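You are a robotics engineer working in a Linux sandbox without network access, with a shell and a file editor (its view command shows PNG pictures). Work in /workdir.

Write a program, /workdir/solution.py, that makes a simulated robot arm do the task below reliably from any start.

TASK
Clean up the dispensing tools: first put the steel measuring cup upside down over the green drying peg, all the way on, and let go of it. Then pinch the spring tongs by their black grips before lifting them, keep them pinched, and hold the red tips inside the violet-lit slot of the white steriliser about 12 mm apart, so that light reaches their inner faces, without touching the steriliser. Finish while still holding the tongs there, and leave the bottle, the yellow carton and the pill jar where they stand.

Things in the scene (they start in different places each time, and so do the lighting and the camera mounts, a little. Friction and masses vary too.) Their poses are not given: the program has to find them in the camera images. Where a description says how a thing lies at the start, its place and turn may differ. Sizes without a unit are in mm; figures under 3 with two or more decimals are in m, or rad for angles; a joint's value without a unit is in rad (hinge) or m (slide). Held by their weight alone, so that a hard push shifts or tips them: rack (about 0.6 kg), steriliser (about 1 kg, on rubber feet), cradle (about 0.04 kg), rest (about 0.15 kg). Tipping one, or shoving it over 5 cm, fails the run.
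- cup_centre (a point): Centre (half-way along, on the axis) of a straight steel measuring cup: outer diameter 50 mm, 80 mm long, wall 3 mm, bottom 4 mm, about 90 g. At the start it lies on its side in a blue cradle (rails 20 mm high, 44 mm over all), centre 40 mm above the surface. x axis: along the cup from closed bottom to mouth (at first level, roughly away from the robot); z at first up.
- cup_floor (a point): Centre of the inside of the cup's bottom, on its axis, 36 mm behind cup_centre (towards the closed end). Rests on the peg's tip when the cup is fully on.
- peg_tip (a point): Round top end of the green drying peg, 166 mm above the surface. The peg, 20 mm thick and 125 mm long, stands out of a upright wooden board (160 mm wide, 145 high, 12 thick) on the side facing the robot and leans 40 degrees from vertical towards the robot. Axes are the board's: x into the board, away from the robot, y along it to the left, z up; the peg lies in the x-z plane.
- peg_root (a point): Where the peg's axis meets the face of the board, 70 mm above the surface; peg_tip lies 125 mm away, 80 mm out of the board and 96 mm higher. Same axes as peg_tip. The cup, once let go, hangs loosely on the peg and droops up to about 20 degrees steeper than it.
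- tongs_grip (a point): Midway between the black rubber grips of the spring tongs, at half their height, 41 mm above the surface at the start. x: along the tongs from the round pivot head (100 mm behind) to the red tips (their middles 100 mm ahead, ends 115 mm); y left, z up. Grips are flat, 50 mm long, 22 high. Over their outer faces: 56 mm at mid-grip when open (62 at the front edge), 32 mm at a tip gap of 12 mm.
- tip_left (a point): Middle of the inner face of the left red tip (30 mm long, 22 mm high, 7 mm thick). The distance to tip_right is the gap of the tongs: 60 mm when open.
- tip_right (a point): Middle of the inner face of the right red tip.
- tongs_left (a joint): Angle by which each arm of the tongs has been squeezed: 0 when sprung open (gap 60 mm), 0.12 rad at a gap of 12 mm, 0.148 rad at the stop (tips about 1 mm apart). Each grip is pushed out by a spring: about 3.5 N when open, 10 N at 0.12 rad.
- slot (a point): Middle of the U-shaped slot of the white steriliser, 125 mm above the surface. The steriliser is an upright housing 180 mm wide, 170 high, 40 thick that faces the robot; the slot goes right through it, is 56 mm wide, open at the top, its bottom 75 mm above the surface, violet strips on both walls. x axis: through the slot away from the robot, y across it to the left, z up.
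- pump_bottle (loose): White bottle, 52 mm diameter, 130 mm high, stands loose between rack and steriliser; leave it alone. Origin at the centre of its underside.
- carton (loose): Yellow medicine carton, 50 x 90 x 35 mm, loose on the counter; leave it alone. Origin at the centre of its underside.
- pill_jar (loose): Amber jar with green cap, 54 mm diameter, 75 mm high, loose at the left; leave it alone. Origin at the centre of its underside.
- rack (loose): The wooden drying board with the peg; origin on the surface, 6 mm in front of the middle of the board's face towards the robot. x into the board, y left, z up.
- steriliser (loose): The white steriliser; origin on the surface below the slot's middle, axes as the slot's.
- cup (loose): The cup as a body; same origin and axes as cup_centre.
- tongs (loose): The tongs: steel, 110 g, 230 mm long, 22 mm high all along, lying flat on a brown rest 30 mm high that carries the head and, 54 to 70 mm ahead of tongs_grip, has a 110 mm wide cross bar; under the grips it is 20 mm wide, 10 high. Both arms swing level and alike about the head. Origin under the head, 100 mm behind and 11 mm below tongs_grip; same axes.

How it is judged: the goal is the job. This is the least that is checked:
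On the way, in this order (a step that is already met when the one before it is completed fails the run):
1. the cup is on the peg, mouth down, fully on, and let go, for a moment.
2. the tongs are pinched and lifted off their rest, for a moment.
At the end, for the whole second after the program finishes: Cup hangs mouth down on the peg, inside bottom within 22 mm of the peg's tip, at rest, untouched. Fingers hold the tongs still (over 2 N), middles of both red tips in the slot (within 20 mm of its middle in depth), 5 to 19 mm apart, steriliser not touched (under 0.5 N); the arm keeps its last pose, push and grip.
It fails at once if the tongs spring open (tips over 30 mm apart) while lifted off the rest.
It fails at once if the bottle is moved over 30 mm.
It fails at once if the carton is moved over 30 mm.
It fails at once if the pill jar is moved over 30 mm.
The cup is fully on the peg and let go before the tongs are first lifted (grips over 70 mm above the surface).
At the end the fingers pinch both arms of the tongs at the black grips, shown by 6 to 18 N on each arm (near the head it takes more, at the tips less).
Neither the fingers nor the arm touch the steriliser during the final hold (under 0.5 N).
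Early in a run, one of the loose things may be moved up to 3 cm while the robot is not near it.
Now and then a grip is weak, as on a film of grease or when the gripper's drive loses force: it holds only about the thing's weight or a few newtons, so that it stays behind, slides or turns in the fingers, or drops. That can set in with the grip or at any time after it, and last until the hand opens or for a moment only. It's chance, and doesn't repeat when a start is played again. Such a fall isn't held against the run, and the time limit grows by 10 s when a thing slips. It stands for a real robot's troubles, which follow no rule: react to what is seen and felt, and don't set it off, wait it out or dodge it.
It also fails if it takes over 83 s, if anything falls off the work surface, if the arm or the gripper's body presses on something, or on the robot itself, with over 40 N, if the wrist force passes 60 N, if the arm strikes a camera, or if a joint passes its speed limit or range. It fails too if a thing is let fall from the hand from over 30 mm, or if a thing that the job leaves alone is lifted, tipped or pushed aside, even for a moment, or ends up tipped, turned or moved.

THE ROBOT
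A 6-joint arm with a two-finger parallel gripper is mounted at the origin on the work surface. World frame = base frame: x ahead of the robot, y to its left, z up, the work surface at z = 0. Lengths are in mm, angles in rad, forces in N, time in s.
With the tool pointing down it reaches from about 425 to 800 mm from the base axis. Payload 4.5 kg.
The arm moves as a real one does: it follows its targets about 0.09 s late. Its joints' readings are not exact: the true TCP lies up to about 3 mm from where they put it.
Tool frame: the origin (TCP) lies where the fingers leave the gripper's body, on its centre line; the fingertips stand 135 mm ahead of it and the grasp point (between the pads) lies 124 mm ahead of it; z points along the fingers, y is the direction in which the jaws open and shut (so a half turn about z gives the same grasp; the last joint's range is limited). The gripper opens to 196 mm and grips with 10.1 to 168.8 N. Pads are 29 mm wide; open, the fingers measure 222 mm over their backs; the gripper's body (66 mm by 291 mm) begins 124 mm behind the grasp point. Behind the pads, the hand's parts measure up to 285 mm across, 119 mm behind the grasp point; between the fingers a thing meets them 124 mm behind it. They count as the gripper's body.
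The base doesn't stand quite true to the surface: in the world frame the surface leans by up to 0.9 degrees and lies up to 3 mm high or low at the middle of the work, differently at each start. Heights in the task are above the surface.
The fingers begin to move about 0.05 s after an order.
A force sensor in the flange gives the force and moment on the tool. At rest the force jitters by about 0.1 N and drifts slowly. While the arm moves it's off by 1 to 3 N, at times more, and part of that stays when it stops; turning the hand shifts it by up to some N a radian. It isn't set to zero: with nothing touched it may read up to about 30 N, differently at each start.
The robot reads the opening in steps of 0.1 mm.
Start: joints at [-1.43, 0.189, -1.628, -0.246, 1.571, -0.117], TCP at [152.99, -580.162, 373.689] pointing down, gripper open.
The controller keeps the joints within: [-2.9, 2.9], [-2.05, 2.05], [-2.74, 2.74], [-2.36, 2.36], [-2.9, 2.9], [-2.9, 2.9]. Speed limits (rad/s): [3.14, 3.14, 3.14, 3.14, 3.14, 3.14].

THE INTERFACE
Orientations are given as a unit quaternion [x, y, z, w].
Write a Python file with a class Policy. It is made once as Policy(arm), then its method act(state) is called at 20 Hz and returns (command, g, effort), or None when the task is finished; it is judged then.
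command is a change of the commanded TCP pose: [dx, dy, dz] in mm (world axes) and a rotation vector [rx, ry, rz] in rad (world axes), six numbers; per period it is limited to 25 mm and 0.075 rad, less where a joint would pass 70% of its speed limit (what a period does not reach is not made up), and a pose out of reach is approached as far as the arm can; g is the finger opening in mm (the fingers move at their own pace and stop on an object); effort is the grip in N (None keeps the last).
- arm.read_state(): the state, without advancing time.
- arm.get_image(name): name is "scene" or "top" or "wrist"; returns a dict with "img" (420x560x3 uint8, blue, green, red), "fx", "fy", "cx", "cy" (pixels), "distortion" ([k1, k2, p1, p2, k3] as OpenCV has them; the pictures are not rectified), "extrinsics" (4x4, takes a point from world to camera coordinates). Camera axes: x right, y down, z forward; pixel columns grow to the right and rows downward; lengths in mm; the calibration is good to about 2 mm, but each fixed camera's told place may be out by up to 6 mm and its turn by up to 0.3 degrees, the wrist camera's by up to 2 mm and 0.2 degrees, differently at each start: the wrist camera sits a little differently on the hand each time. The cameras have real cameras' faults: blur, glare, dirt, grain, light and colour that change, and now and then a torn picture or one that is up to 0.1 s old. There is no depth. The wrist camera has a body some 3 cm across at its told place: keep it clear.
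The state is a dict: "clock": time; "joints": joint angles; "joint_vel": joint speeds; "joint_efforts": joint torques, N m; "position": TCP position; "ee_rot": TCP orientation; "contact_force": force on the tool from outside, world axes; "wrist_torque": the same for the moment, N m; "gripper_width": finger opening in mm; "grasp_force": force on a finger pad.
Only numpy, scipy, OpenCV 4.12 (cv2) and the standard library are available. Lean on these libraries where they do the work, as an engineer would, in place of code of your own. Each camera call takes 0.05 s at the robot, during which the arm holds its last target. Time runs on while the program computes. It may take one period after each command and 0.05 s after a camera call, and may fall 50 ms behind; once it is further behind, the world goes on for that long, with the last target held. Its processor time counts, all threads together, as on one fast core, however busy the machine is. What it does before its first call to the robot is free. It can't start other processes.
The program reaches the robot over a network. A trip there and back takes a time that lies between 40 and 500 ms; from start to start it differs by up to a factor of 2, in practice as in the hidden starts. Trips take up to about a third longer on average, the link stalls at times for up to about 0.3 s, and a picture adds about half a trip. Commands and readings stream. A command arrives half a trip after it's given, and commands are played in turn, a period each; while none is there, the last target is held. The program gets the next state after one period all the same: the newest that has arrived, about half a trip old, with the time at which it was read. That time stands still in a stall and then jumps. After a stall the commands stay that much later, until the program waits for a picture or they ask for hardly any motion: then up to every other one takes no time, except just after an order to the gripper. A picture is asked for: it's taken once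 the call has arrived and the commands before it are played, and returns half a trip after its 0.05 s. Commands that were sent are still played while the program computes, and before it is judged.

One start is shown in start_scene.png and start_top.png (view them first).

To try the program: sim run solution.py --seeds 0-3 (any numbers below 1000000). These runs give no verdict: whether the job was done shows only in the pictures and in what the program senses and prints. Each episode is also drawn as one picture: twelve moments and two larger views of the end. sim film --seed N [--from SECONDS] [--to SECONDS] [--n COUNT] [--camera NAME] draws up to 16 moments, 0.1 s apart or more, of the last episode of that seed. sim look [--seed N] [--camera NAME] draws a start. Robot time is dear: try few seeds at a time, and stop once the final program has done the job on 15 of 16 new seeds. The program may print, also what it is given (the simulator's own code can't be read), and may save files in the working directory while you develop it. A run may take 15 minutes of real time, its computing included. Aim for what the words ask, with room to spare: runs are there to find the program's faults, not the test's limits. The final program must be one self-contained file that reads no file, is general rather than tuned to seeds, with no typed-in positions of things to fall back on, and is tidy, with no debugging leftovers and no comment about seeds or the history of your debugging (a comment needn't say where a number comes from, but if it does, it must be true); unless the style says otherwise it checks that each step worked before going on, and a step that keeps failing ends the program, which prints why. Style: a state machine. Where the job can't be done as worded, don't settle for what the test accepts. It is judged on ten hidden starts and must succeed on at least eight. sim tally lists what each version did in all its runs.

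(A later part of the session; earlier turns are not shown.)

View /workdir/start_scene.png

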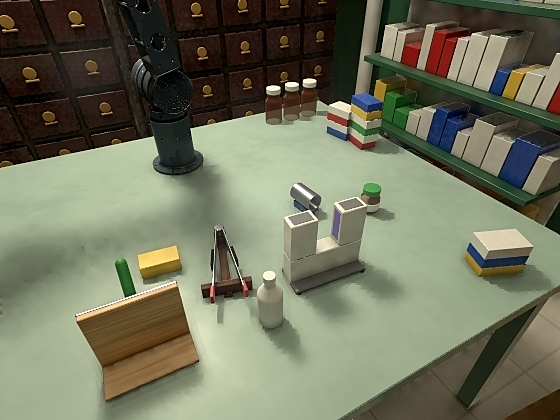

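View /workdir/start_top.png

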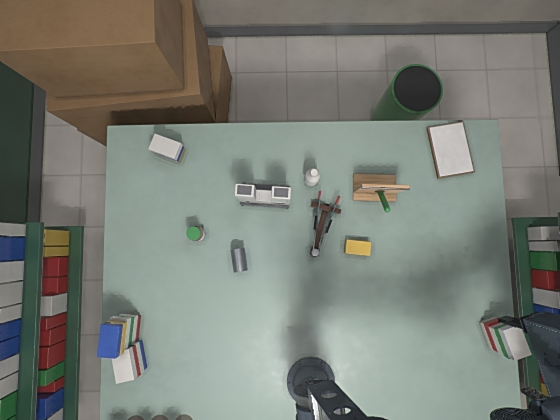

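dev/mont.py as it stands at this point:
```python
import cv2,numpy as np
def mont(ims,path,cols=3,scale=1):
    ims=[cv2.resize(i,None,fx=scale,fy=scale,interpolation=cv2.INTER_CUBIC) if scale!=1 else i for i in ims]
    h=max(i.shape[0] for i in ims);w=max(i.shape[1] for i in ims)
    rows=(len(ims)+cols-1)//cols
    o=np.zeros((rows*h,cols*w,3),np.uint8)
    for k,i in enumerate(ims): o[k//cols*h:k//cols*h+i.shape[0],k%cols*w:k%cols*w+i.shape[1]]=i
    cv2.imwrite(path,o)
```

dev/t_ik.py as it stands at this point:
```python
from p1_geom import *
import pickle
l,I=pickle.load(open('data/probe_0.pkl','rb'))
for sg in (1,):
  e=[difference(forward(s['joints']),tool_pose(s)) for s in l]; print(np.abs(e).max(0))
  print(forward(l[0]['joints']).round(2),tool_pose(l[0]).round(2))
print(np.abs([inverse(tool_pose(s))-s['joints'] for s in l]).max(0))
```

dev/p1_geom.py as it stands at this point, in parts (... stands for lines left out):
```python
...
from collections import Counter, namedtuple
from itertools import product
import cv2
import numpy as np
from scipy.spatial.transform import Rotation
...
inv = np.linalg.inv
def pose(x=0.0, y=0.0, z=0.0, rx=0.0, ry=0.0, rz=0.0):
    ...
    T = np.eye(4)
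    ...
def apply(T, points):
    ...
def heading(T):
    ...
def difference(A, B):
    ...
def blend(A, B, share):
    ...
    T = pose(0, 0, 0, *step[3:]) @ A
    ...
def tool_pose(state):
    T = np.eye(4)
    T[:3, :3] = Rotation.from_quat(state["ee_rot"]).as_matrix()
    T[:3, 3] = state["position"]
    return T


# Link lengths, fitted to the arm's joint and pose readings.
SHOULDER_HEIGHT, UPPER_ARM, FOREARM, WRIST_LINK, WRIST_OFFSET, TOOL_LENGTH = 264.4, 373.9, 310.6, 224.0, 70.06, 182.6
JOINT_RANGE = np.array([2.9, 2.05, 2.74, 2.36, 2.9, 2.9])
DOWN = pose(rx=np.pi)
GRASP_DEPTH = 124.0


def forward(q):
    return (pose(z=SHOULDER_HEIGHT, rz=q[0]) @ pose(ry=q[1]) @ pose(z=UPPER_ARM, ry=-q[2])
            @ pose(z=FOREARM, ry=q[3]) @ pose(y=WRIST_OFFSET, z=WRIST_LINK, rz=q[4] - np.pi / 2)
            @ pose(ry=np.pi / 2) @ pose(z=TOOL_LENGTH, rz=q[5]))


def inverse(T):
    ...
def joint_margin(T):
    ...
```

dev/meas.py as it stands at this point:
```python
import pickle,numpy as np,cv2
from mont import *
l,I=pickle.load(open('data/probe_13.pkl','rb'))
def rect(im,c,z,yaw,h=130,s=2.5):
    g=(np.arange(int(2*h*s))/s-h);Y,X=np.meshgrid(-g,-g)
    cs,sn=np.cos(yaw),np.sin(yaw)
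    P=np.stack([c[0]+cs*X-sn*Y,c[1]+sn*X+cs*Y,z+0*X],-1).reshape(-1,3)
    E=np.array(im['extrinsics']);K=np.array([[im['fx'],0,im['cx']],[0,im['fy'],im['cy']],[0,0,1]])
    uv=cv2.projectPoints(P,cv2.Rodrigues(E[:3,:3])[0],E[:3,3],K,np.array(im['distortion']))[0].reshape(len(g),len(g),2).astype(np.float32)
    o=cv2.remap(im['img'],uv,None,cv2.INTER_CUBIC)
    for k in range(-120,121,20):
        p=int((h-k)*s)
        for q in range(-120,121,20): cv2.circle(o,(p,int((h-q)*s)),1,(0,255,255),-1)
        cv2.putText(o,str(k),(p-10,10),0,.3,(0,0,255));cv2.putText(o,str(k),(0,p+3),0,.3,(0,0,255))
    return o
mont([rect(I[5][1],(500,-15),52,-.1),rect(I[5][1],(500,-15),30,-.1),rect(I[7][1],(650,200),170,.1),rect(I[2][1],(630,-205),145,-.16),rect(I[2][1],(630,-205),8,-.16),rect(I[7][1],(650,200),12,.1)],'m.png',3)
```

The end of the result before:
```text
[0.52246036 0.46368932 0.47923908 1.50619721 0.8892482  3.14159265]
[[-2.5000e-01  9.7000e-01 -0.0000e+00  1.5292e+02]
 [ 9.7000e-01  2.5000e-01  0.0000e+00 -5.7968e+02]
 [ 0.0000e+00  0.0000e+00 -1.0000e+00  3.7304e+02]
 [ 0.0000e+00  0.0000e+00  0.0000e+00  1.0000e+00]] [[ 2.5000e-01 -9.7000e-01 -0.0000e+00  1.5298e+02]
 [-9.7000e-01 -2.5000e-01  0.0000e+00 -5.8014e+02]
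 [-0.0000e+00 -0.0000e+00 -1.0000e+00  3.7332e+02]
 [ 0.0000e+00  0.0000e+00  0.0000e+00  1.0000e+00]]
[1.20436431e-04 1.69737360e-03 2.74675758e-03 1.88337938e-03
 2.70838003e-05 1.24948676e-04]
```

```bash
cd /workdir/dev; sed -i 's/224.0, 70.06, 182.6/224.5, 70.06, 182.4/; s/pose(z=TOOL_LENGTH, rz=q\[5\])/pose(z=TOOL_LENGTH, rz=q[5] + np.pi)/' p1_geom.py; python3 t_ik.py | sed -n '1p;$p'
cat > p2_vision.py <<'E'

# ---------------------------------------------------------------- models of the things

# A part is the convex hull of its points; its cue names the colour in which it stands out from its
# surroundings.  A model is a list of parts, those that hide others first.
Part = namedtuple("Part", "points cue weight", defaults=[1.0])


def box(x, y, z):
    return np.array(list(product(x, y, z)), float)


def cylinder(radius, z, n=20):
    angles = np.linspace(0, 2 * np.pi, n, endpoint=False)
    return np.array([(radius * np.cos(a), radius * np.sin(a), h) for h in z for a in angles])


def tongs_model(squeeze):
    """The tongs about the middle of their grips, each arm squeezed by the given angle."""
    tips, grips, arms = [], [], []
    for side in (1, -1):
        swing = pose(x=-100, rz=side * (PINCH_ANGLE - squeeze))
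        tips.append(Part(apply(swing, box((185, 215), (6 * side, 13 * side), (-11, 11))), "red", 2.0))
        grips.append(Part(apply(swing, box((75, 125), (10 * side, 16 * side), (-11, 11))), "dark"))
        arms.append(Part(apply(swing, box((15, 185), (6.7 * side, 10 * side), (11,))), "any", 0.3))
    return tips + grips + arms + [Part(cylinder(12, (11,)) - (100, 0, 0), "any")]


PINCH_ANGLE, PINCH_WIDTH = 0.12, 32.0
CUP_WIDTH, CUP_HALF_LENGTH, CUP_FLOOR = 50.0, 40.0, 36.0
PEG_LEAN = np.radians(40)
PEG_TIP = pose(-80.3, 0, 165.8, ry=np.pi / 2 - PEG_LEAN)  # x runs down the peg; the rack's origin is under the board's face
SLOT = pose(z=125)

ALONG_X = pose(ry=np.pi / 2)
CUP_SHAPE = apply(ALONG_X, cylinder(CUP_WIDTH / 2, (-CUP_HALF_LENGTH, CUP_HALF_LENGTH), 32))
PEG_SHAPE = apply(PEG_TIP @ ALONG_X, np.vstack(
    [cylinder(10 * np.sin(a), (10 - 10 * np.cos(a),)) for a in (0.2, 0.6, 1.1, 1.57)] + [cylinder(10, (108,))]))
MODELS = {
    "cup": [Part(CUP_SHAPE, "red"), Part(CUP_SHAPE, "any")],
    "tongs": tongs_model(0.0),
    "rack": [Part(PEG_SHAPE, "green", 2.0), Part(box((0, 12), (-80, 80), (10, 145)), "yellow"),
             Part(box((-26, 74), (-80, 80), (0, 10)), "yellow", 0.5)],
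    "steriliser": [Part(box((-15.5, 15.5), (y - 23.5, y + 23.5), (170.5,)), "dark") for y in (-59, 59)]
                  + [Part(box((-20, 20), (y - 31, y + 31), (170,)), "any", 0.5) for y in (-59, 59)],
    "bottle": [Part(np.vstack([cylinder(26, (0, 95)), cylinder(13, (130,))]), cue) for cue in ("red", "any")],
    "jar": [Part(cylinder(27, (63, 75)), "green")],
    "carton": [Part(box((-25, 25), (-45, 45), (0, 35)), "yellow")],
}
PINCHED_TONGS = tongs_model(PINCH_ANGLE)


# ---------------------------------------------------------------- vision

Outline = namedtuple("Outline", "points normals weights cues")
HAND_ROW = 280  # the hand hides the wrist picture below this row


class View:
    """A rectified picture with its camera and the gradients of its colour cues."""

    def __init__(self, shot, tool=None, opening=None):
        self.K = np.array([[shot["fx"], 0, shot["cx"]], [0, shot["fy"], shot["cy"]], [0, 0, 1]])
        self.E = np.array(shot["extrinsics"], float)
        self.image = cv2.undistort(shot["img"], self.K, np.array(shot["distortion"], float))
        self.visible = np.zeros(self.image.shape[:2], np.uint8)
        self.visible[3:-3 if tool is None else HAND_ROW, 3:-3] = 1
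        if tool is not None:
            for side in (1, -1):
                finger = box((-17, 17), (side * (opening / 2 + 1), side * (opening / 2 + 16)), (0, 137))
                cv2.fillConvexPoly(self.visible, cv2.convexHull(np.int32(self.project(apply(tool, finger)))), 0)
        counter = np.median(self.image[self.visible > 0][::7], axis=0)
        blue, green, red = cv2.split(self.image.astype(np.float32) / np.float32(np.maximum(counter, 1)))
        self.channels = {"red": red - green, "green": green - (red + blue) / 2,
                         "yellow": (2 * red + green) / 3 - blue, "dark": -(red + green + blue) / 3}
        self.gradients = {}

    def project(self, points):
        p = apply(self.E, points) @ self.K.T
        return p[..., :2] / p[..., 2:]

    def gradient(self, cue, blur):
        """The cue's gradient, and the length it must have to stand out from the picture's grain."""
        cue = "dark" if cue == "any" else cue
        if (cue, blur) not in self.gradients:
            smooth = cv2.GaussianBlur(self.channels[cue], (0, 0), blur)
            field = cv2.merge([cv2.Sobel(smooth, -1, 1, 0, scale=0.125), cv2.Sobel(smooth, -1, 0, 1, scale=0.125)])
            grain = np.median(np.linalg.norm(field[::4, ::4][self.visible[::4, ::4] > 0], axis=1))
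            floor = (0.04 if cue == "dark" else 0.015) / blur
            self.gradients[cue, blur] = field * self.visible[..., None] / np.float32(max(3 * grain, floor))
        return self.gradients[cue, blur]

    def response(self, outline, pixels, blur, saturate):
        """Edge strength across the outline at pixels[point, sample]."""
        result = np.zeros(pixels.shape[:2], np.float32)
        for cue in set(outline.cues):
            rows = outline.cues == cue
            g = cv2.remap(self.gradient(cue, blur), pixels[rows].astype(np.float32), None, cv2.INTER_LINEAR)
            normals = outline.normals[rows, None].astype(np.float32)
            across = -(g[..., 0] * normals[..., 0] + g[..., 1] * normals[..., 1])
            if saturate:
                across /= np.sqrt(1 + g[..., 0] ** 2 + g[..., 1] ** 2)
            result[rows] = across * across if cue == "any" and saturate else np.abs(across) if cue == "any" else across
        return result

    def sees(self, points):
        pixels = self.project(points).astype(np.float32)[None]
        return cv2.remap(self.visible, pixels, None, cv2.INTER_NEAREST)[0] > 0

    def outline(self, model, T, spacing):
        """Points, in the model's frame, along the parts' silhouettes, with their outward image normals."""
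        corners = [self.project(apply(T, part.points)).astype(np.float32) for part in model]
        orders = [cv2.convexHull(c, returnPoints=False)[:, 0] for c in corners]
        hulls = [c[order] for c, order in zip(corners, orders)]
        samples = []
        for i, (part, hull, order) in enumerate(zip(model, hulls, orders)):
            sides = np.roll(hull, -1, axis=0) - hull
            lengths = np.linalg.norm(sides, axis=1) + 1e-6
            ends = np.cumsum(lengths)
            count = max(8, int(ends[-1] / spacing))
            along = (np.arange(count) + 0.5) * ends[-1] / count
            k = np.searchsorted(ends, along)
            share = (1 - (ends[k] - along) / lengths[k])[:, None]
            points = part.points[order[k]] * (1 - share) + part.points[np.roll(order, -1)[k]] * share
            normals = sides[k, ::-1] * (1, -1) / lengths[k, None]
            covers = [h for j, h in enumerate(hulls) if j < i or (j > i and model[j].cue == part.cue)]
            for point, normal, pixel in zip(points, normals, (hull[k] + share * sides[k]).tolist()):
                if all(cv2.pointPolygonTest(h, pixel, True) < 0.5 for h in covers):
                    samples.append((point, normal, part.weight, part.cue))
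        return Outline(*map(np.array, zip(*samples)))

    def coverage(self, model, T):
        """Share of the model's outline that lies in the clear part of the picture."""
        return self.sees(apply(T, self.outline(model, T, 8).points)).mean()

    def match(self, model, T):
        """How well the visible outline lies on edges: about 0 for nothing, 1 at best."""
        outline = self.outline(model, T, 2)
        points = apply(T, outline.points)
        weights = outline.weights * self.sees(points)
        strength = self.response(outline, self.project(points)[:, None], 1.0, True)[:, 0]
        return weights @ strength / max(weights.sum(), 0.4 * outline.weights.sum())


def search(view, model, poses, shifts):
    """The best matching of the poses, each tried at every one of the world shifts."""
    step = np.linalg.norm(view.project(poses[0][:3, 3] + shifts[1]) - view.project(poses[0][:3, 3] + shifts[0]))
    blur = 1.0 if step < 2 else 1.5
    camera = view.K @ view.E[:3, :3]
    moves = np.float32(shifts @ camera.T).T
    best = -np.inf, None
    for T in poses:
        outline = view.outline(model, T, 3 * blur)
        p = np.float32(apply(view.E @ T, outline.points) @ view.K.T)
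        depth = p[:, 2:] + moves[2]
        pixels = cv2.merge([(p[:, :1] + moves[0]) / depth, (p[:, 1:2] + moves[1]) / depth])
        scores = outline.weights @ view.response(outline, pixels, blur, True) / outline.weights.sum()
        k = scores.argmax()
        if scores[k] > best[0]:
            best = scores[k], pose(*shifts[k]) @ T
    return best[1]


def refine(views, model, T, spread, expected=None):
    """Fit the pose to the nearest edges by robust least squares.

    spread is how far, along and about the model's axes, the pose may differ from the expected one.
    Each view may also be shifted a little, and its edges swollen by blur or glare.
    """
    expected = T if expected is None else expected
    precision = 1 / np.r_[spread, np.tile([0.7, 0.7, 0.7], len(views))] ** 2
    nudges = np.array([1, 1, 1, 0.01, 0.01, 0.01]) * 0.1
    x = np.zeros(len(precision))
    for reach in (4, 3, 2, 2):
        offsets = np.arange(-reach, reach + 0.1, 0.25)
        rows, errors, weights = [], [], []
        for i, view in enumerate(views):
            outline = view.outline(model, T, 3)
            own = slice(6 + 3 * i, 9 + 3 * i)
            pixels = view.project(apply(T, outline.points))
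            J = np.zeros((len(pixels), len(x)))
            for k, nudge in enumerate(np.diag(nudges)):
                moved = view.project(apply(T @ pose(*nudge), outline.points))
                J[:, k] = ((moved - pixels) * outline.normals).sum(axis=1) / nudges[k]
            J[:, own] = np.c_[outline.normals, np.ones(len(pixels))]
            reaches = (J[:, own] @ x[own])[:, None] + offsets
            profile = view.response(outline, pixels[:, None] + reaches[..., None] * outline.normals[:, None], 1.0, False)
            peak = profile.argmax(axis=1)
            strength = np.maximum(profile.max(axis=1), 0) * (peak > 0) * (peak < len(offsets) - 1)
            rows.append(J)
            errors.append(offsets[peak])
            weights.append(0.3 * outline.weights * strength ** 2 / (1 + strength ** 2))
        J, errors, weights = np.vstack(rows), np.concatenate(errors), np.concatenate(weights)
        x[:6] = difference(np.eye(4), inv(expected) @ T)
        step = np.zeros(len(x))
        for _ in range(4):
            w = weights / (1 + ((errors - J @ step) / (0.4 * reach)) ** 2) ** 2
            step = np.linalg.solve((J.T * w) @ J + np.diag(precision), (J.T * w) @ errors - precision * x)
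        T = T @ pose(*step[:6])
        x += step
    return T


def grid(x, y, z, step):
    axes = [np.arange(-(half // step), half // step + 1) * step for half in (x, y, z)]
    return np.array(list(product(*axes)), float)


def turned(T, limit, step):
    """The pose at several headings within the limit."""
    count = int(round(limit / step))
    return [T @ pose(rz=k * step) for k in range(-count, count + 1)]


ON_SURFACE = np.array([50, 50, 4, 0.01, 0.01, 0.3])
WORK_AREA = pose(x=570), grid(250, 450, 0, 6)
# Height of each thing's origin at the start, and how far it may be turned from facing the robot.
STARTS = {"rack": (0, 0.45), "steriliser": (0, 0.45), "tongs": (41, 0.6), "carton": (0, np.pi / 2),
          "jar": (0, 0), "bottle": (0, 0), "cup": (40, 0.75)}


def find_anywhere(view, name, height, turn, taken):
    """Search the whole work area of a top view, except within the (place, radius) pairs taken."""
    middle, shifts = WORK_AREA
    for place, radius in taken:
        shifts = shifts[np.linalg.norm((middle[:3, 3] + shifts - place)[:, :2], axis=1) > radius]
    T = search(view, MODELS[name], turned(middle @ pose(z=height), turn, 0.12), shifts)
    T = search(view, MODELS[name], turned(T, min(turn, 0.12), 0.04), grid(8, 8, 0, 2))
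    return refine([view], MODELS[name], T, ON_SURFACE * (1, 1, 0.1, 1, 1, 1))


def find_near(view, name, T, radius, turn):
    """Search around an earlier estimate."""
    T = search(view, MODELS[name], turned(T, turn, 0.06), grid(radius, radius, 0, 3))
    return refine([view], MODELS[name], T, ON_SURFACE)


def footprints(things):
    """Discs, as (place, radius), in which the middle of another thing cannot lie."""
    discs = {"rack": [((20, y, 0), 70) for y in (-45, 45)], "steriliser": [((0, y, 0), 55) for y in (-65, 0, 65)],
             "tongs": [((x, 0, 0), 45) for x in (-90, -30, 30, 80)], "carton": [((0, y, 0), 45) for y in (-20, 20)]}
    return [(apply(T, place), radius) for name, T in things.items() for place, radius in discs.get(name, [((0, 0, 0), 45)])]

E
cat > lib.py <<'E'
exec(open('/workdir/dev/p1_geom.py').read()+open('/workdir/dev/p2_vision.py').read())
from mont import mont
import pickle,glob,time
np.set_printoptions(precision=2,suppress=True,linewidth=170)
def draw(v,items,s=2):
    o=cv2.resize(v.image,None,fx=s,fy=s,interpolation=cv2.INTER_CUBIC)
    for m,T in items:
        for p in v.project(apply(T,v.outline(m,T,3).points)):
            cv2.circle(o,tuple(np.int32((p+.5)*s)),1 if s>2 else 0,(255,0,255),-1)
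    return o
def fmt(T): return '(%.1f %.1f %.1f %.3f)'%(*T[:3,3],heading(T))
E
cat > t_top.py <<'E'
from lib import *
S=[pickle.load(open(f,'rb'))[0][1] for f in sorted(glob.glob('data/still*'))]+[pickle.load(open('data/probe_0.pkl','rb'))[1][0][1]]
out=[];A=[]
for s in S:
    t=time.process_time();v=View(s);th={}
    for n,(h,tu) in STARTS.items(): th[n]=find_anywhere(v,n,h,tu,footprints(th))
    print('%.2f'%(time.process_time()-t),' '.join('%s %.0f %.0f %.2f [%.2f]'%(n[:3],*T[:2,3],heading(T),v.match(MODELS[n],T)) for n,T in th.items()))
    out.append(draw(v,[(MODELS[n],T) for n,T in th.items()],3)[140*3:290*3,165*3:435*3]);A.append(th)
mont(out,'m.png',3);pickle.dump(A,open('layouts.pkl','wb'))
E
OMP_NUM_THREADS=1 python3 t_top.py
```

View /workdir/dev/m.png

```text
[5.43814809e-02 3.47992709e-02 7.44493546e-02 3.02552527e-16
 2.46150979e-06 1.13592960e-05]
1.45 rac 663 -198 0.20 [0.96] ste 621 275 -0.03 [0.57] ton 524 -50 0.12 [0.77] car 466 233 -0.27 [0.97] jar 527 374 0.00 [0.93] bot 717 -22 0.00 [0.63] cup 484 -206 -0.08 [0.71]
1.58 rac 683 234 -0.10 [0.95] ste 638 -240 -0.14 [0.80] ton 533 -15 -0.05 [0.76] car 479 190 0.40 [0.96] jar 565 375 -0.01 [0.95] bot 734 -53 -0.03 [0.68] cup 505 -204 0.06 [0.55]
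1.99 rac 655 194 -0.18 [0.96] ste 633 -265 -0.12 [0.66] ton 559 -18 0.18 [0.71] car 432 176 0.46 [0.96] jar 540 424 0.01 [0.91] bot 724 1 -0.01 [0.74] cup 475 -157 -0.16 [0.75]
1.53 rac 647 -219 -0.06 [0.96] ste 696 148 -0.11 [0.66] ton 524 -18 -0.30 [0.77] car 452 -157 -0.24 [0.97] jar 566 347 -0.00 [0.91] bot 766 -35 0.05 [0.71] cup 489 144 -0.03 [0.50]
1.30 rac 643 -160 0.02 [0.97] ste 675 221 -0.14 [0.63] ton 535 0 0.10 [0.80] car 502 -149 -0.25 [0.97] jar 503 396 -0.01 [0.93] bot 707 -13 0.01 [0.76] cup 455 156 -0.01 [0.59]
1.39 rac 682 166 -0.11 [0.94] ste 650 -174 -0.05 [0.64] ton 529 36 0.10 [0.73] car 446 171 -0.24 [0.97] jar 594 426 0.00 [0.90] bot 711 10 -0.00 [0.62] cup 524 -107 -0.26 [0.70]
1.37 rac 648 -186 -0.15 [0.96] ste 671 223 0.09 [0.71] ton 543 -8 -0.09 [0.72] car 442 -185 0.12 [0.96] jar 516 372 -0.00 [0.96] bot 728 7 0.00 [0.65] cup 475 188 -0.18 [0.64]
1.67 rac 645 204 0.12 [0.95] ste 640 -236 -0.04 [0.62] ton 523 -17 0.17 [0.82] car 445 -183 -0.30 [0.96] jar 548 349 -0.00 [0.98] bot 758 16 -0.01 [0.71] cup 519 109 -0.34 [0.68]
1.41 rac 696 -178 0.05 [0.94] ste 657 182 0.17 [0.48] ton 544 -31 -0.21 [0.75] car 436 137 -0.41 [0.95] jar 574 382 0.00 [0.85] bot 735 -31 -0.01 [0.49] cup 526 -187 -0.32 [0.49]
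1.53 rac 640 165 -0.09 [0.94] ste 676 -231 0.10 [0.55] ton 514 -42 -0.18 [0.73] car 518 164 -0.18 [0.97] jar 570 381 0.00 [0.89] bot 720 -25 -0.01 [0.74] cup 440 -156 -0.01 [0.76]
1.30 rac 595 168 -0.08 [0.90] ste 612 -241 -0.11 [0.50] ton 535 -32 0.26 [0.68] car 492 142 -0.05 [0.95] jar 529 405 0.00 [0.92] bot 721 -42 -0.01 [0.35] cup 491 -163 0.13 [0.38]
1.42 rac 674 -170 -0.06 [0.96] ste 623 285 -0.12 [0.81] ton 527 12 0.14 [0.76] car 489 -213 0.18 [0.96] jar 506 406 0.01 [0.96] bot 707 24 0.00 [0.67] cup 521 179 -0.14 [0.46]
1.43 rac 631 242 -0.01 [0.84] ste 688 -218 0.07 [0.80] ton 539 -45 -0.43 [0.77] car 421 -123 0.26 [0.97] jar 519 415 0.01 [0.74] bot 730 53 0.01 [0.74] cup 498 178 0.13 [0.53]
```

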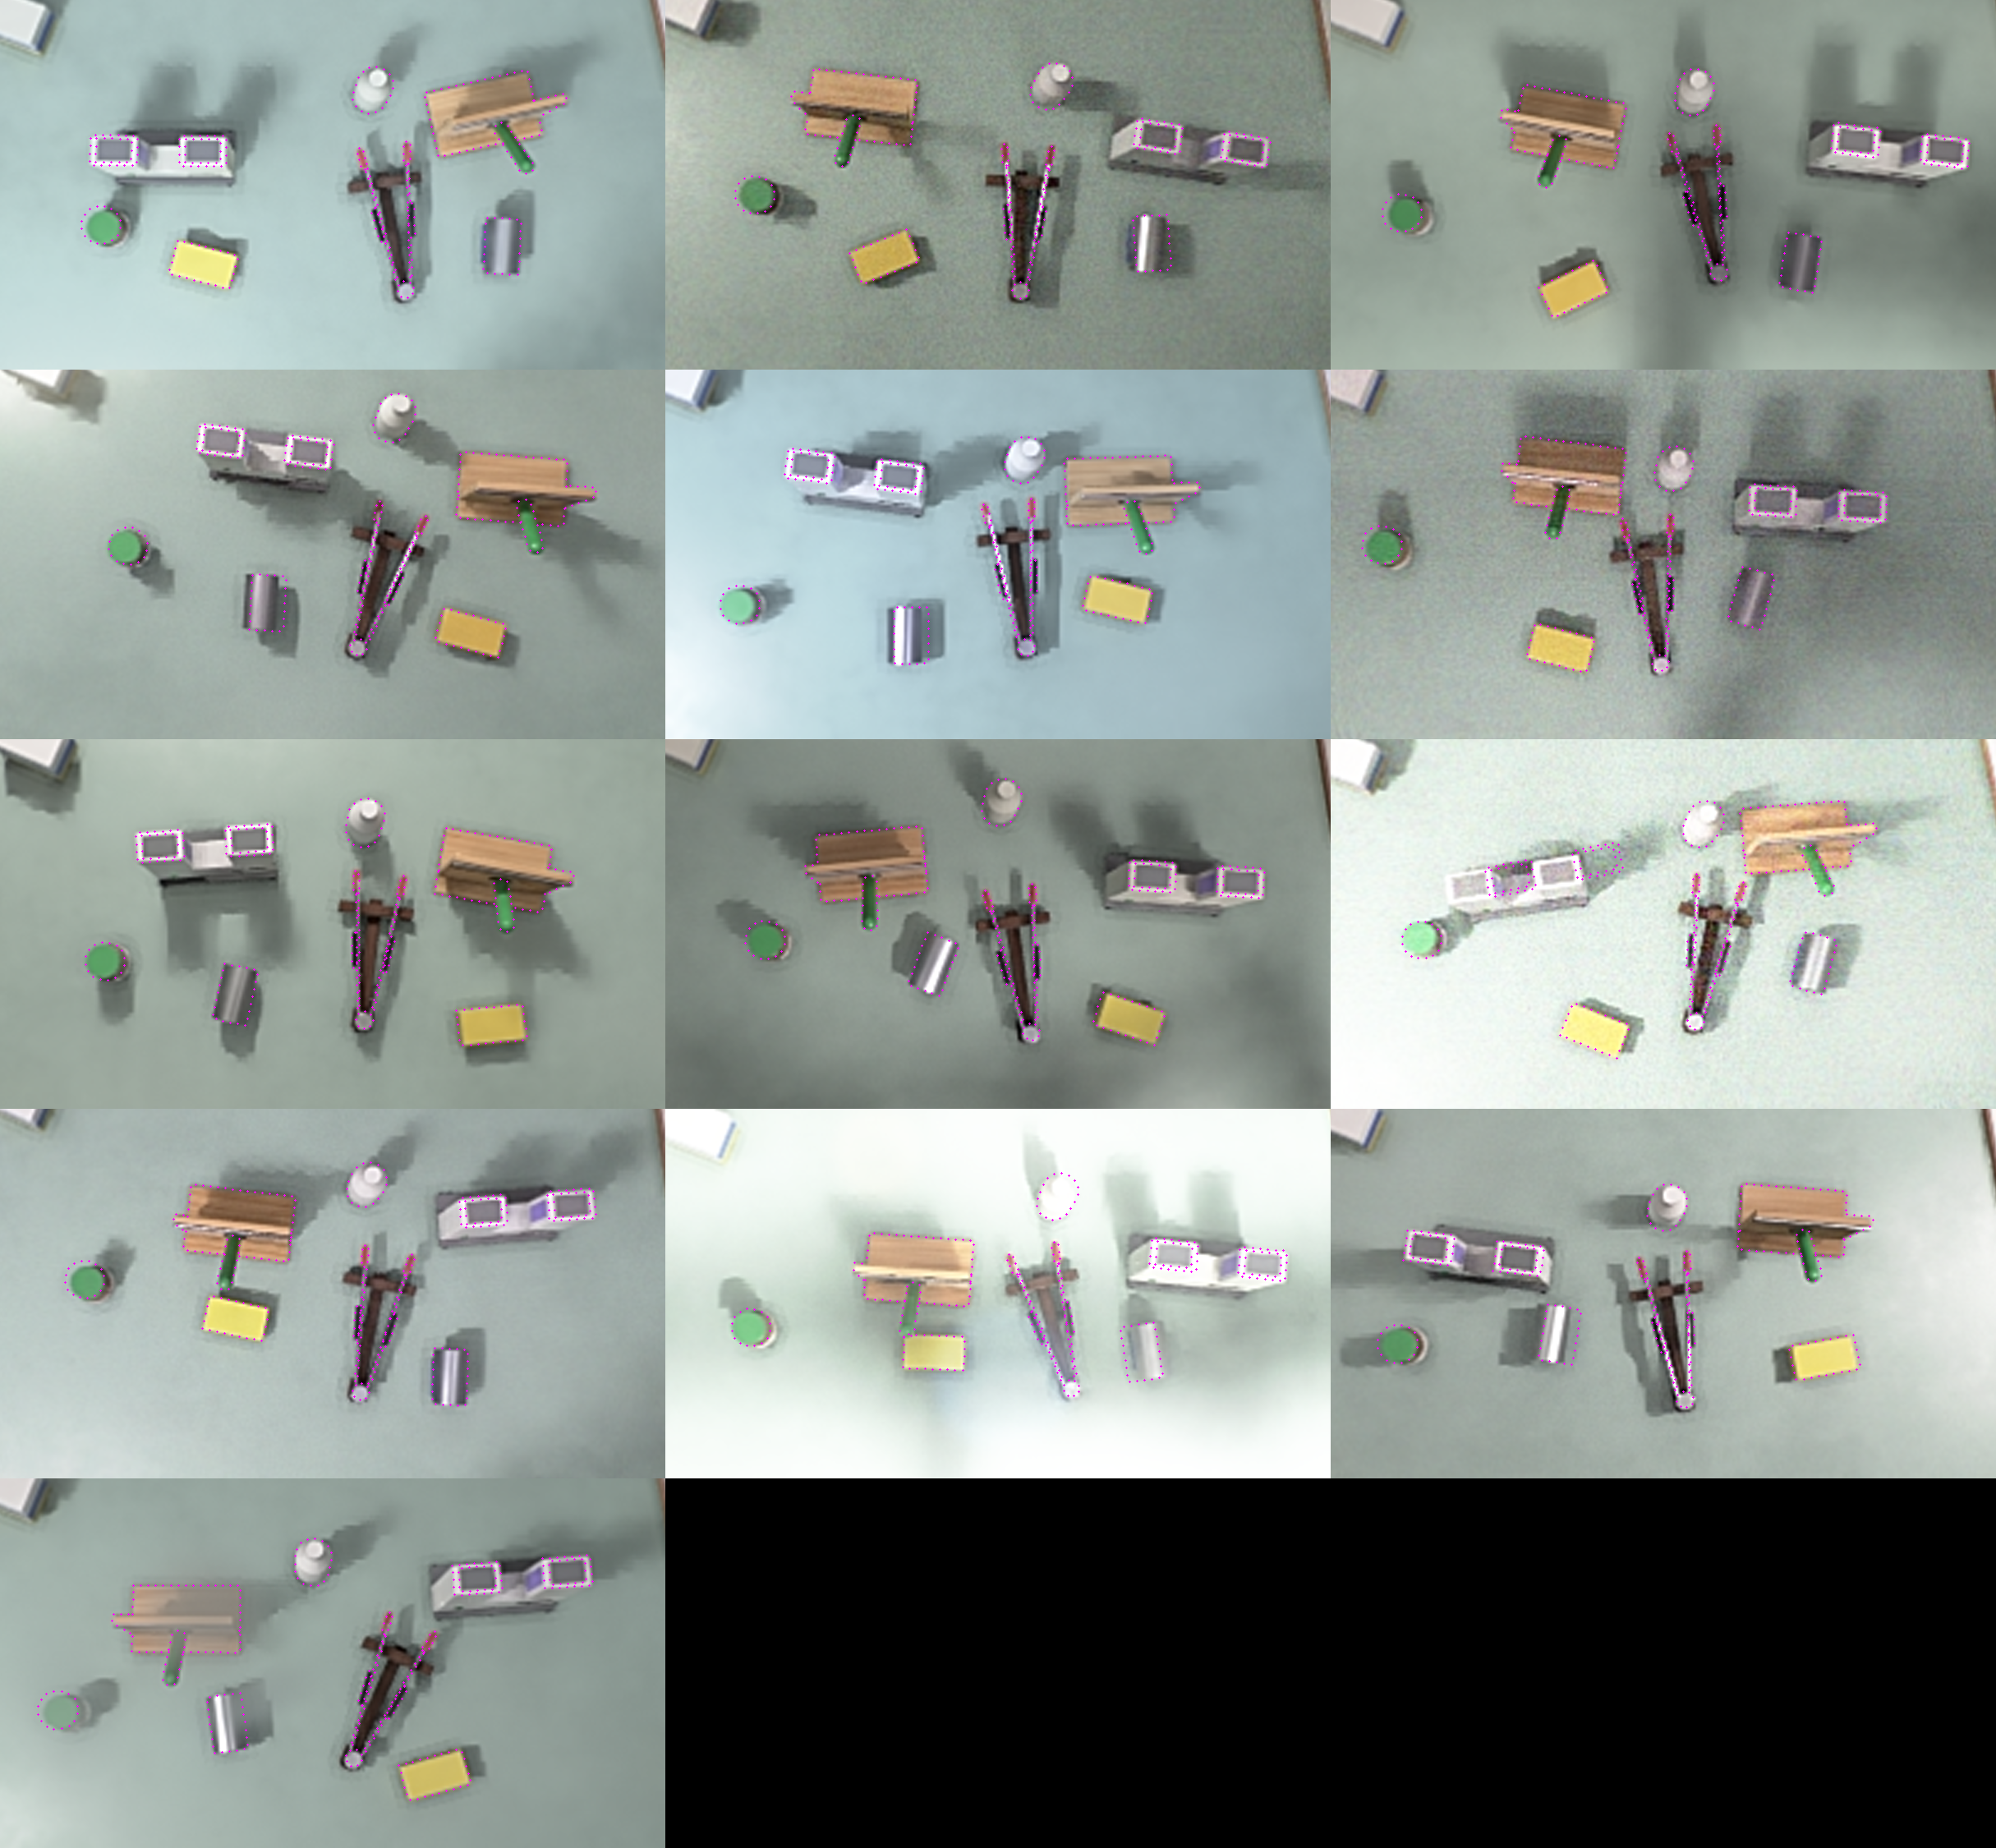

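```bash
cd /workdir/dev; python3 - <<'E'
s=open('p2_vision.py').read()
s=s.replace('''(170,)), "any", 0.5) for y in (-59, 59)],''','''(170,)), "any", 0.3) for y in (-59, 59)]
                  + [Part(box((-12, 12), (y,), (85, 162)), "blue") for y in (-28, 28)]
                  + [Part(box((-20, 20), y, (10, z)), "red", 0.5) for y, z in (((-90, -28), 170), ((28, 90), 170), ((-90, 90), 75))]
                  + [Part(box((-28, 50), (-90, 90), (4, 10)), "dark", 0.5)],''')
s=s.replace('''/ 3 - blue, "dark"''','''/ 3 - blue, "blue": blue - green, "dark"''').replace("cylinder(27, (63, 75))","cylinder(25, (63, 75))")
open('p2_vision.py','w').write(s)
E
cat > t_marg.py <<'E'
from lib import *
S=[pickle.load(open(f,'rb'))[0][1] for f in sorted(glob.glob('data/still*'))]+[pickle.load(open('data/probe_0.pkl','rb'))[1][0][1]]
for s in S:
    v=View(s);th={};o=''
    for n,(h,tu) in STARTS.items():
        f=footprints(th);T=th[n]=find_anywhere(v,n,h,tu,f);T2=find_anywhere(v,n,h,tu,f+[(T[:3,3],35)])
        o+=' %s %.0f %.0f [%.2f %.2f]'%(n[:3],*T[:2,3],v.match(MODELS[n],T),v.match(MODELS[n],T2))
    print(o)
E
cat > t_wrist.py <<'E'
from lib import *
out=[]
for f in ['data/probe_13.pkl','data/probe_0.pkl']:
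    l,I=pickle.load(open(f,'rb'));v=View(I[0][1]);th={}
    for n,(h,tu) in STARTS.items(): th[n]=find_anywhere(v,n,h,tu,footprints(th))
    R={n:['top '+fmt(T)] for n,T in th.items()}
    for c,im,st in I:
        if c!='wrist':continue
        v=View(im,tool_pose(st),st['gripper_width']);it=[]
        for n,T in th.items():
            cov=v.coverage(MODELS[n],T)
            if cov>.55:
                t=time.process_time();T2=find_near(v,n,T,45,.18);R[n].append(fmt(T2)+' cov %.2f m %.2f t %.2f'%(cov,v.match(MODELS[n],T2),time.process_time()-t));it.append((MODELS[n],T2))
        if it: out.append(draw(v,it,3)[:290*3])
    for n in R: print(n);print('   '+'\n   '.join(R[n]))
mont([out[i] for i in (0,3,4,5,6,9,10,12)],'m.png',2,.62)
E
export OMP_NUM_THREADS=1; python3 t_marg.py;python3 t_wrist.py
```

View /workdir/dev/m.png

```text
 rac 663 -198 [0.96 0.35] ste 605 -71 [0.28 0.26] ton 524 -50 [0.77 0.42] car 466 233 [0.97 0.62] jar 523 370 [0.98 0.45] bot 717 -22 [0.63 0.44] cup 484 -206 [0.71 0.50]
 rac 683 234 [0.95 0.37] ste 636 -238 [0.52 0.29] ton 533 -15 [0.76 0.45] car 479 190 [0.96 0.51] jar 565 373 [0.97 0.45] bot 734 -53 [0.68 0.36] cup 505 -204 [0.55 0.48]
 rac 655 194 [0.96 0.39] ste 626 -264 [0.54 0.28] ton 559 -18 [0.71 0.37] car 432 176 [0.96 0.55] jar 538 418 [0.98 0.48] bot 724 1 [0.74 0.48] cup 475 -157 [0.75 0.52]
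 rac 647 -219 [0.96 0.37] ste 697 148 [0.47 0.30] ton 524 -18 [0.77 0.43] car 452 -157 [0.97 0.46] jar 565 352 [0.99 0.40] bot 766 -35 [0.71 0.39] cup 489 144 [0.50 0.42]
 rac 643 -160 [0.97 0.39] ste 669 222 [0.55 0.32] ton 535 0 [0.80 0.44] car 502 -149 [0.97 0.50] jar 501 401 [0.98 0.42] bot 707 -13 [0.76 0.50] cup 455 156 [0.59 0.41]
 rac 682 166 [0.94 0.44] ste 645 -173 [0.41 0.29] ton 529 36 [0.73 0.33] car 446 171 [0.97 0.51] jar 589 424 [0.97 0.41] bot 711 10 [0.62 0.40] cup 524 -107 [0.70 0.36]
 rac 648 -186 [0.96 0.48] ste 671 223 [0.62 0.28] ton 543 -8 [0.72 0.32] car 442 -185 [0.96 0.57] jar 516 375 [0.98 0.43] bot 728 7 [0.65 0.46] cup 475 188 [0.64 0.44]
 rac 645 204 [0.95 0.41] ste 633 -236 [0.58 0.36] ton 523 -17 [0.82 0.39] car 445 -183 [0.96 0.59] jar 546 349 [0.99 0.43] bot 758 16 [0.71 0.48] cup 519 109 [0.68 0.53]
 rac 696 -178 [0.94 0.42] ste 639 234 [0.42 0.24] ton 544 -31 [0.75 0.33] car 436 137 [0.95 0.58] jar 577 385 [0.96 0.44] bot 735 -31 [0.49 0.30] cup 526 -187 [0.49 0.39]
 rac 640 165 [0.94 0.46] ste 670 -229 [0.44 0.29] ton 514 -42 [0.73 0.38] car 518 164 [0.97 0.60] jar 564 378 [0.98 0.49] bot 720 -25 [0.74 0.44] cup 440 -156 [0.76 0.45]
 rac 595 168 [0.90 0.47] ste 606 -241 [0.46 0.21] ton 535 -32 [0.68 0.33] car 492 142 [0.95 0.53] jar 529 408 [0.97 0.36] bot 721 -42 [0.35 0.26] cup 491 -163 [0.38 0.34]
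 rac 674 -170 [0.96 0.39] ste 624 285 [0.65 0.31] ton 527 12 [0.76 0.44] car 489 -213 [0.96 0.67] jar 504 404 [0.98 0.47] bot 707 24 [0.67 0.36] cup 521 179 [0.46 0.40]
 rac 631 242 [0.84 0.37] ste 683 -217 [0.50 0.38] ton 539 -45 [0.77 0.38] car 421 -123 [0.97 0.54] jar 515 411 [0.90 0.38] bot 730 53 [0.74 0.43] cup 498 178 [0.53 0.39]
rack
   top (648.4 -186.0 0.0 -0.150)
   (647.9 -183.1 -2.0 -0.151) cov 0.93 m 0.92 t 0.07
   (647.7 -182.8 -5.0 -0.151) cov 0.74 m 0.82 t 0.09
   (650.1 -181.5 0.4 -0.134) cov 0.56 m 0.91 t 0.09
steriliser
   top (670.7 223.5 0.0 0.082)
   (696.2 236.4 0.5 0.101) cov 1.00 m 0.69 t 0.18
   (695.9 235.4 0.6 0.099) cov 1.00 m 0.52 t 0.20
tongs
   top (543.0 -7.9 41.0 -0.088)
   (542.9 -5.6 42.1 -0.078) cov 0.97 m 0.85 t 0.09
   (544.8 -5.2 42.2 -0.084) cov 1.00 m 0.87 t 0.09
   (543.7 -4.2 45.5 -0.084) cov 1.00 m 0.85 t 0.10
   (543.1 -4.1 45.8 -0.084) cov 1.00 m 0.85 t 0.10
   (545.8 -4.0 38.9 -0.090) cov 0.92 m 0.73 t 0.10
   (546.7 -3.9 40.6 -0.090) cov 0.62 m 0.85 t 0.08
   (544.7 -4.8 40.9 -0.089) cov 0.55 m 0.90 t 0.10
carton
   top (441.5 -185.1 -0.0 0.116)
   (441.4 -183.5 -1.0 0.135) cov 1.00 m 0.98 t 0.02
   (443.3 -182.5 -1.6 0.144) cov 1.00 m 0.88 t 0.02
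   (442.8 -182.0 -1.8 0.132) cov 0.83 m 0.98 t 0.02
   (442.1 -182.1 -3.0 0.131) cov 0.71 m 0.98 t 0.03
jar
   top (516.0 374.6 -0.0 -0.004)
   (514.8 380.8 -0.9 0.026) cov 1.00 m 0.97 t 0.02
bottle
   top (728.3 7.0 -0.0 0.003)
   (733.0 13.2 -0.5 0.109) cov 0.86 m 0.49 t 0.05
   (733.4 10.1 -0.3 0.175) cov 1.00 m 0.49 t 0.04
cup
   top (474.6 187.7 40.0 -0.177)
   (471.7 176.3 40.0 -0.188) cov 0.89 m 0.43 t 0.04
   (473.0 192.5 39.5 -0.173) cov 0.91 m 0.30 t 0.04
   (472.5 178.5 40.0 -0.168) cov 1.00 m 0.37 t 0.03
   (474.6 192.3 40.6 -0.157) cov 0.64 m 0.24 t 0.03
rack
   top (631.2 242.3 0.0 -0.012)
   (633.2 255.6 1.5 -0.001) cov 0.94 m 0.81 t 0.07
   (634.1 253.8 0.7 -0.001) cov 1.00 m 0.83 t 0.06
   (632.3 255.3 -0.2 -0.010) cov 0.96 m 0.69 t 0.07
   (632.0 257.6 1.4 0.002) cov 0.64 m 0.69 t 0.09
   (634.6 254.2 0.4 -0.006) cov 1.00 m 0.87 t 0.08
steriliser
   top (683.4 -217.1 0.0 0.152)
   (685.2 -216.9 -0.7 0.100) cov 0.75 m 0.24 t 0.19
   (681.3 -212.8 -0.7 0.165) cov 0.66 m 0.33 t 0.20
   (685.6 -217.9 -0.7 0.075) cov 0.98 m 0.35 t 0.20
tongs
   top (538.8 -44.6 41.0 -0.426)
   (533.6 -43.7 41.3 -0.404) cov 0.78 m 0.86 t 0.07
   (534.4 -45.7 41.0 -0.413) cov 1.00 m 0.70 t 0.07
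   (536.6 -45.0 40.3 -0.419) cov 0.62 m 0.87 t 0.11
   (533.2 -46.0 41.9 -0.408) cov 0.72 m 0.83 t 0.07
   (535.9 -44.5 41.9 -0.414) cov 1.00 m 0.81 t 0.10
carton
   top (421.1 -122.6 -0.0 0.258)
   (414.9 -121.0 -0.5 0.280) cov 0.83 m 0.93 t 0.03
   (417.4 -125.6 -0.5 0.272) cov 0.64 m 0.95 t 0.02
   (418.6 -123.5 -1.1 0.283) cov 1.00 m 0.96 t 0.03
jar
   top (514.9 410.8 -0.0 0.003)
   (505.7 408.8 -0.9 0.122) cov 1.00 m 0.80 t 0.02
   (506.1 408.4 -0.5 0.027) cov 1.00 m 0.78 t 0.02
bottle
   top (730.0 52.8 -0.0 0.014)
   (728.7 59.9 0.1 -0.122) cov 0.66 m 0.18 t 0.04
   (727.9 54.5 0.1 0.024) cov 1.00 m 0.26 t 0.03
   (730.6 51.7 -0.7 -0.092) cov 1.00 m 0.37 t 0.05
   (729.5 53.6 0.1 -0.196) cov 1.00 m 0.22 t 0.04
   (731.8 52.4 0.2 0.073) cov 0.89 m 0.40 t 0.05
cup
   top (498.4 177.9 40.0 0.131)
   (482.7 190.4 39.9 0.290) cov 0.70 m 0.22 t 0.03
   (494.4 168.3 39.8 0.124) cov 1.00 m 0.30 t 0.03
   (487.8 187.7 40.2 0.221) cov 1.00 m 0.18 t 0.03
   (492.1 169.5 40.0 0.124) cov 1.00 m 0.32 t 0.03
```

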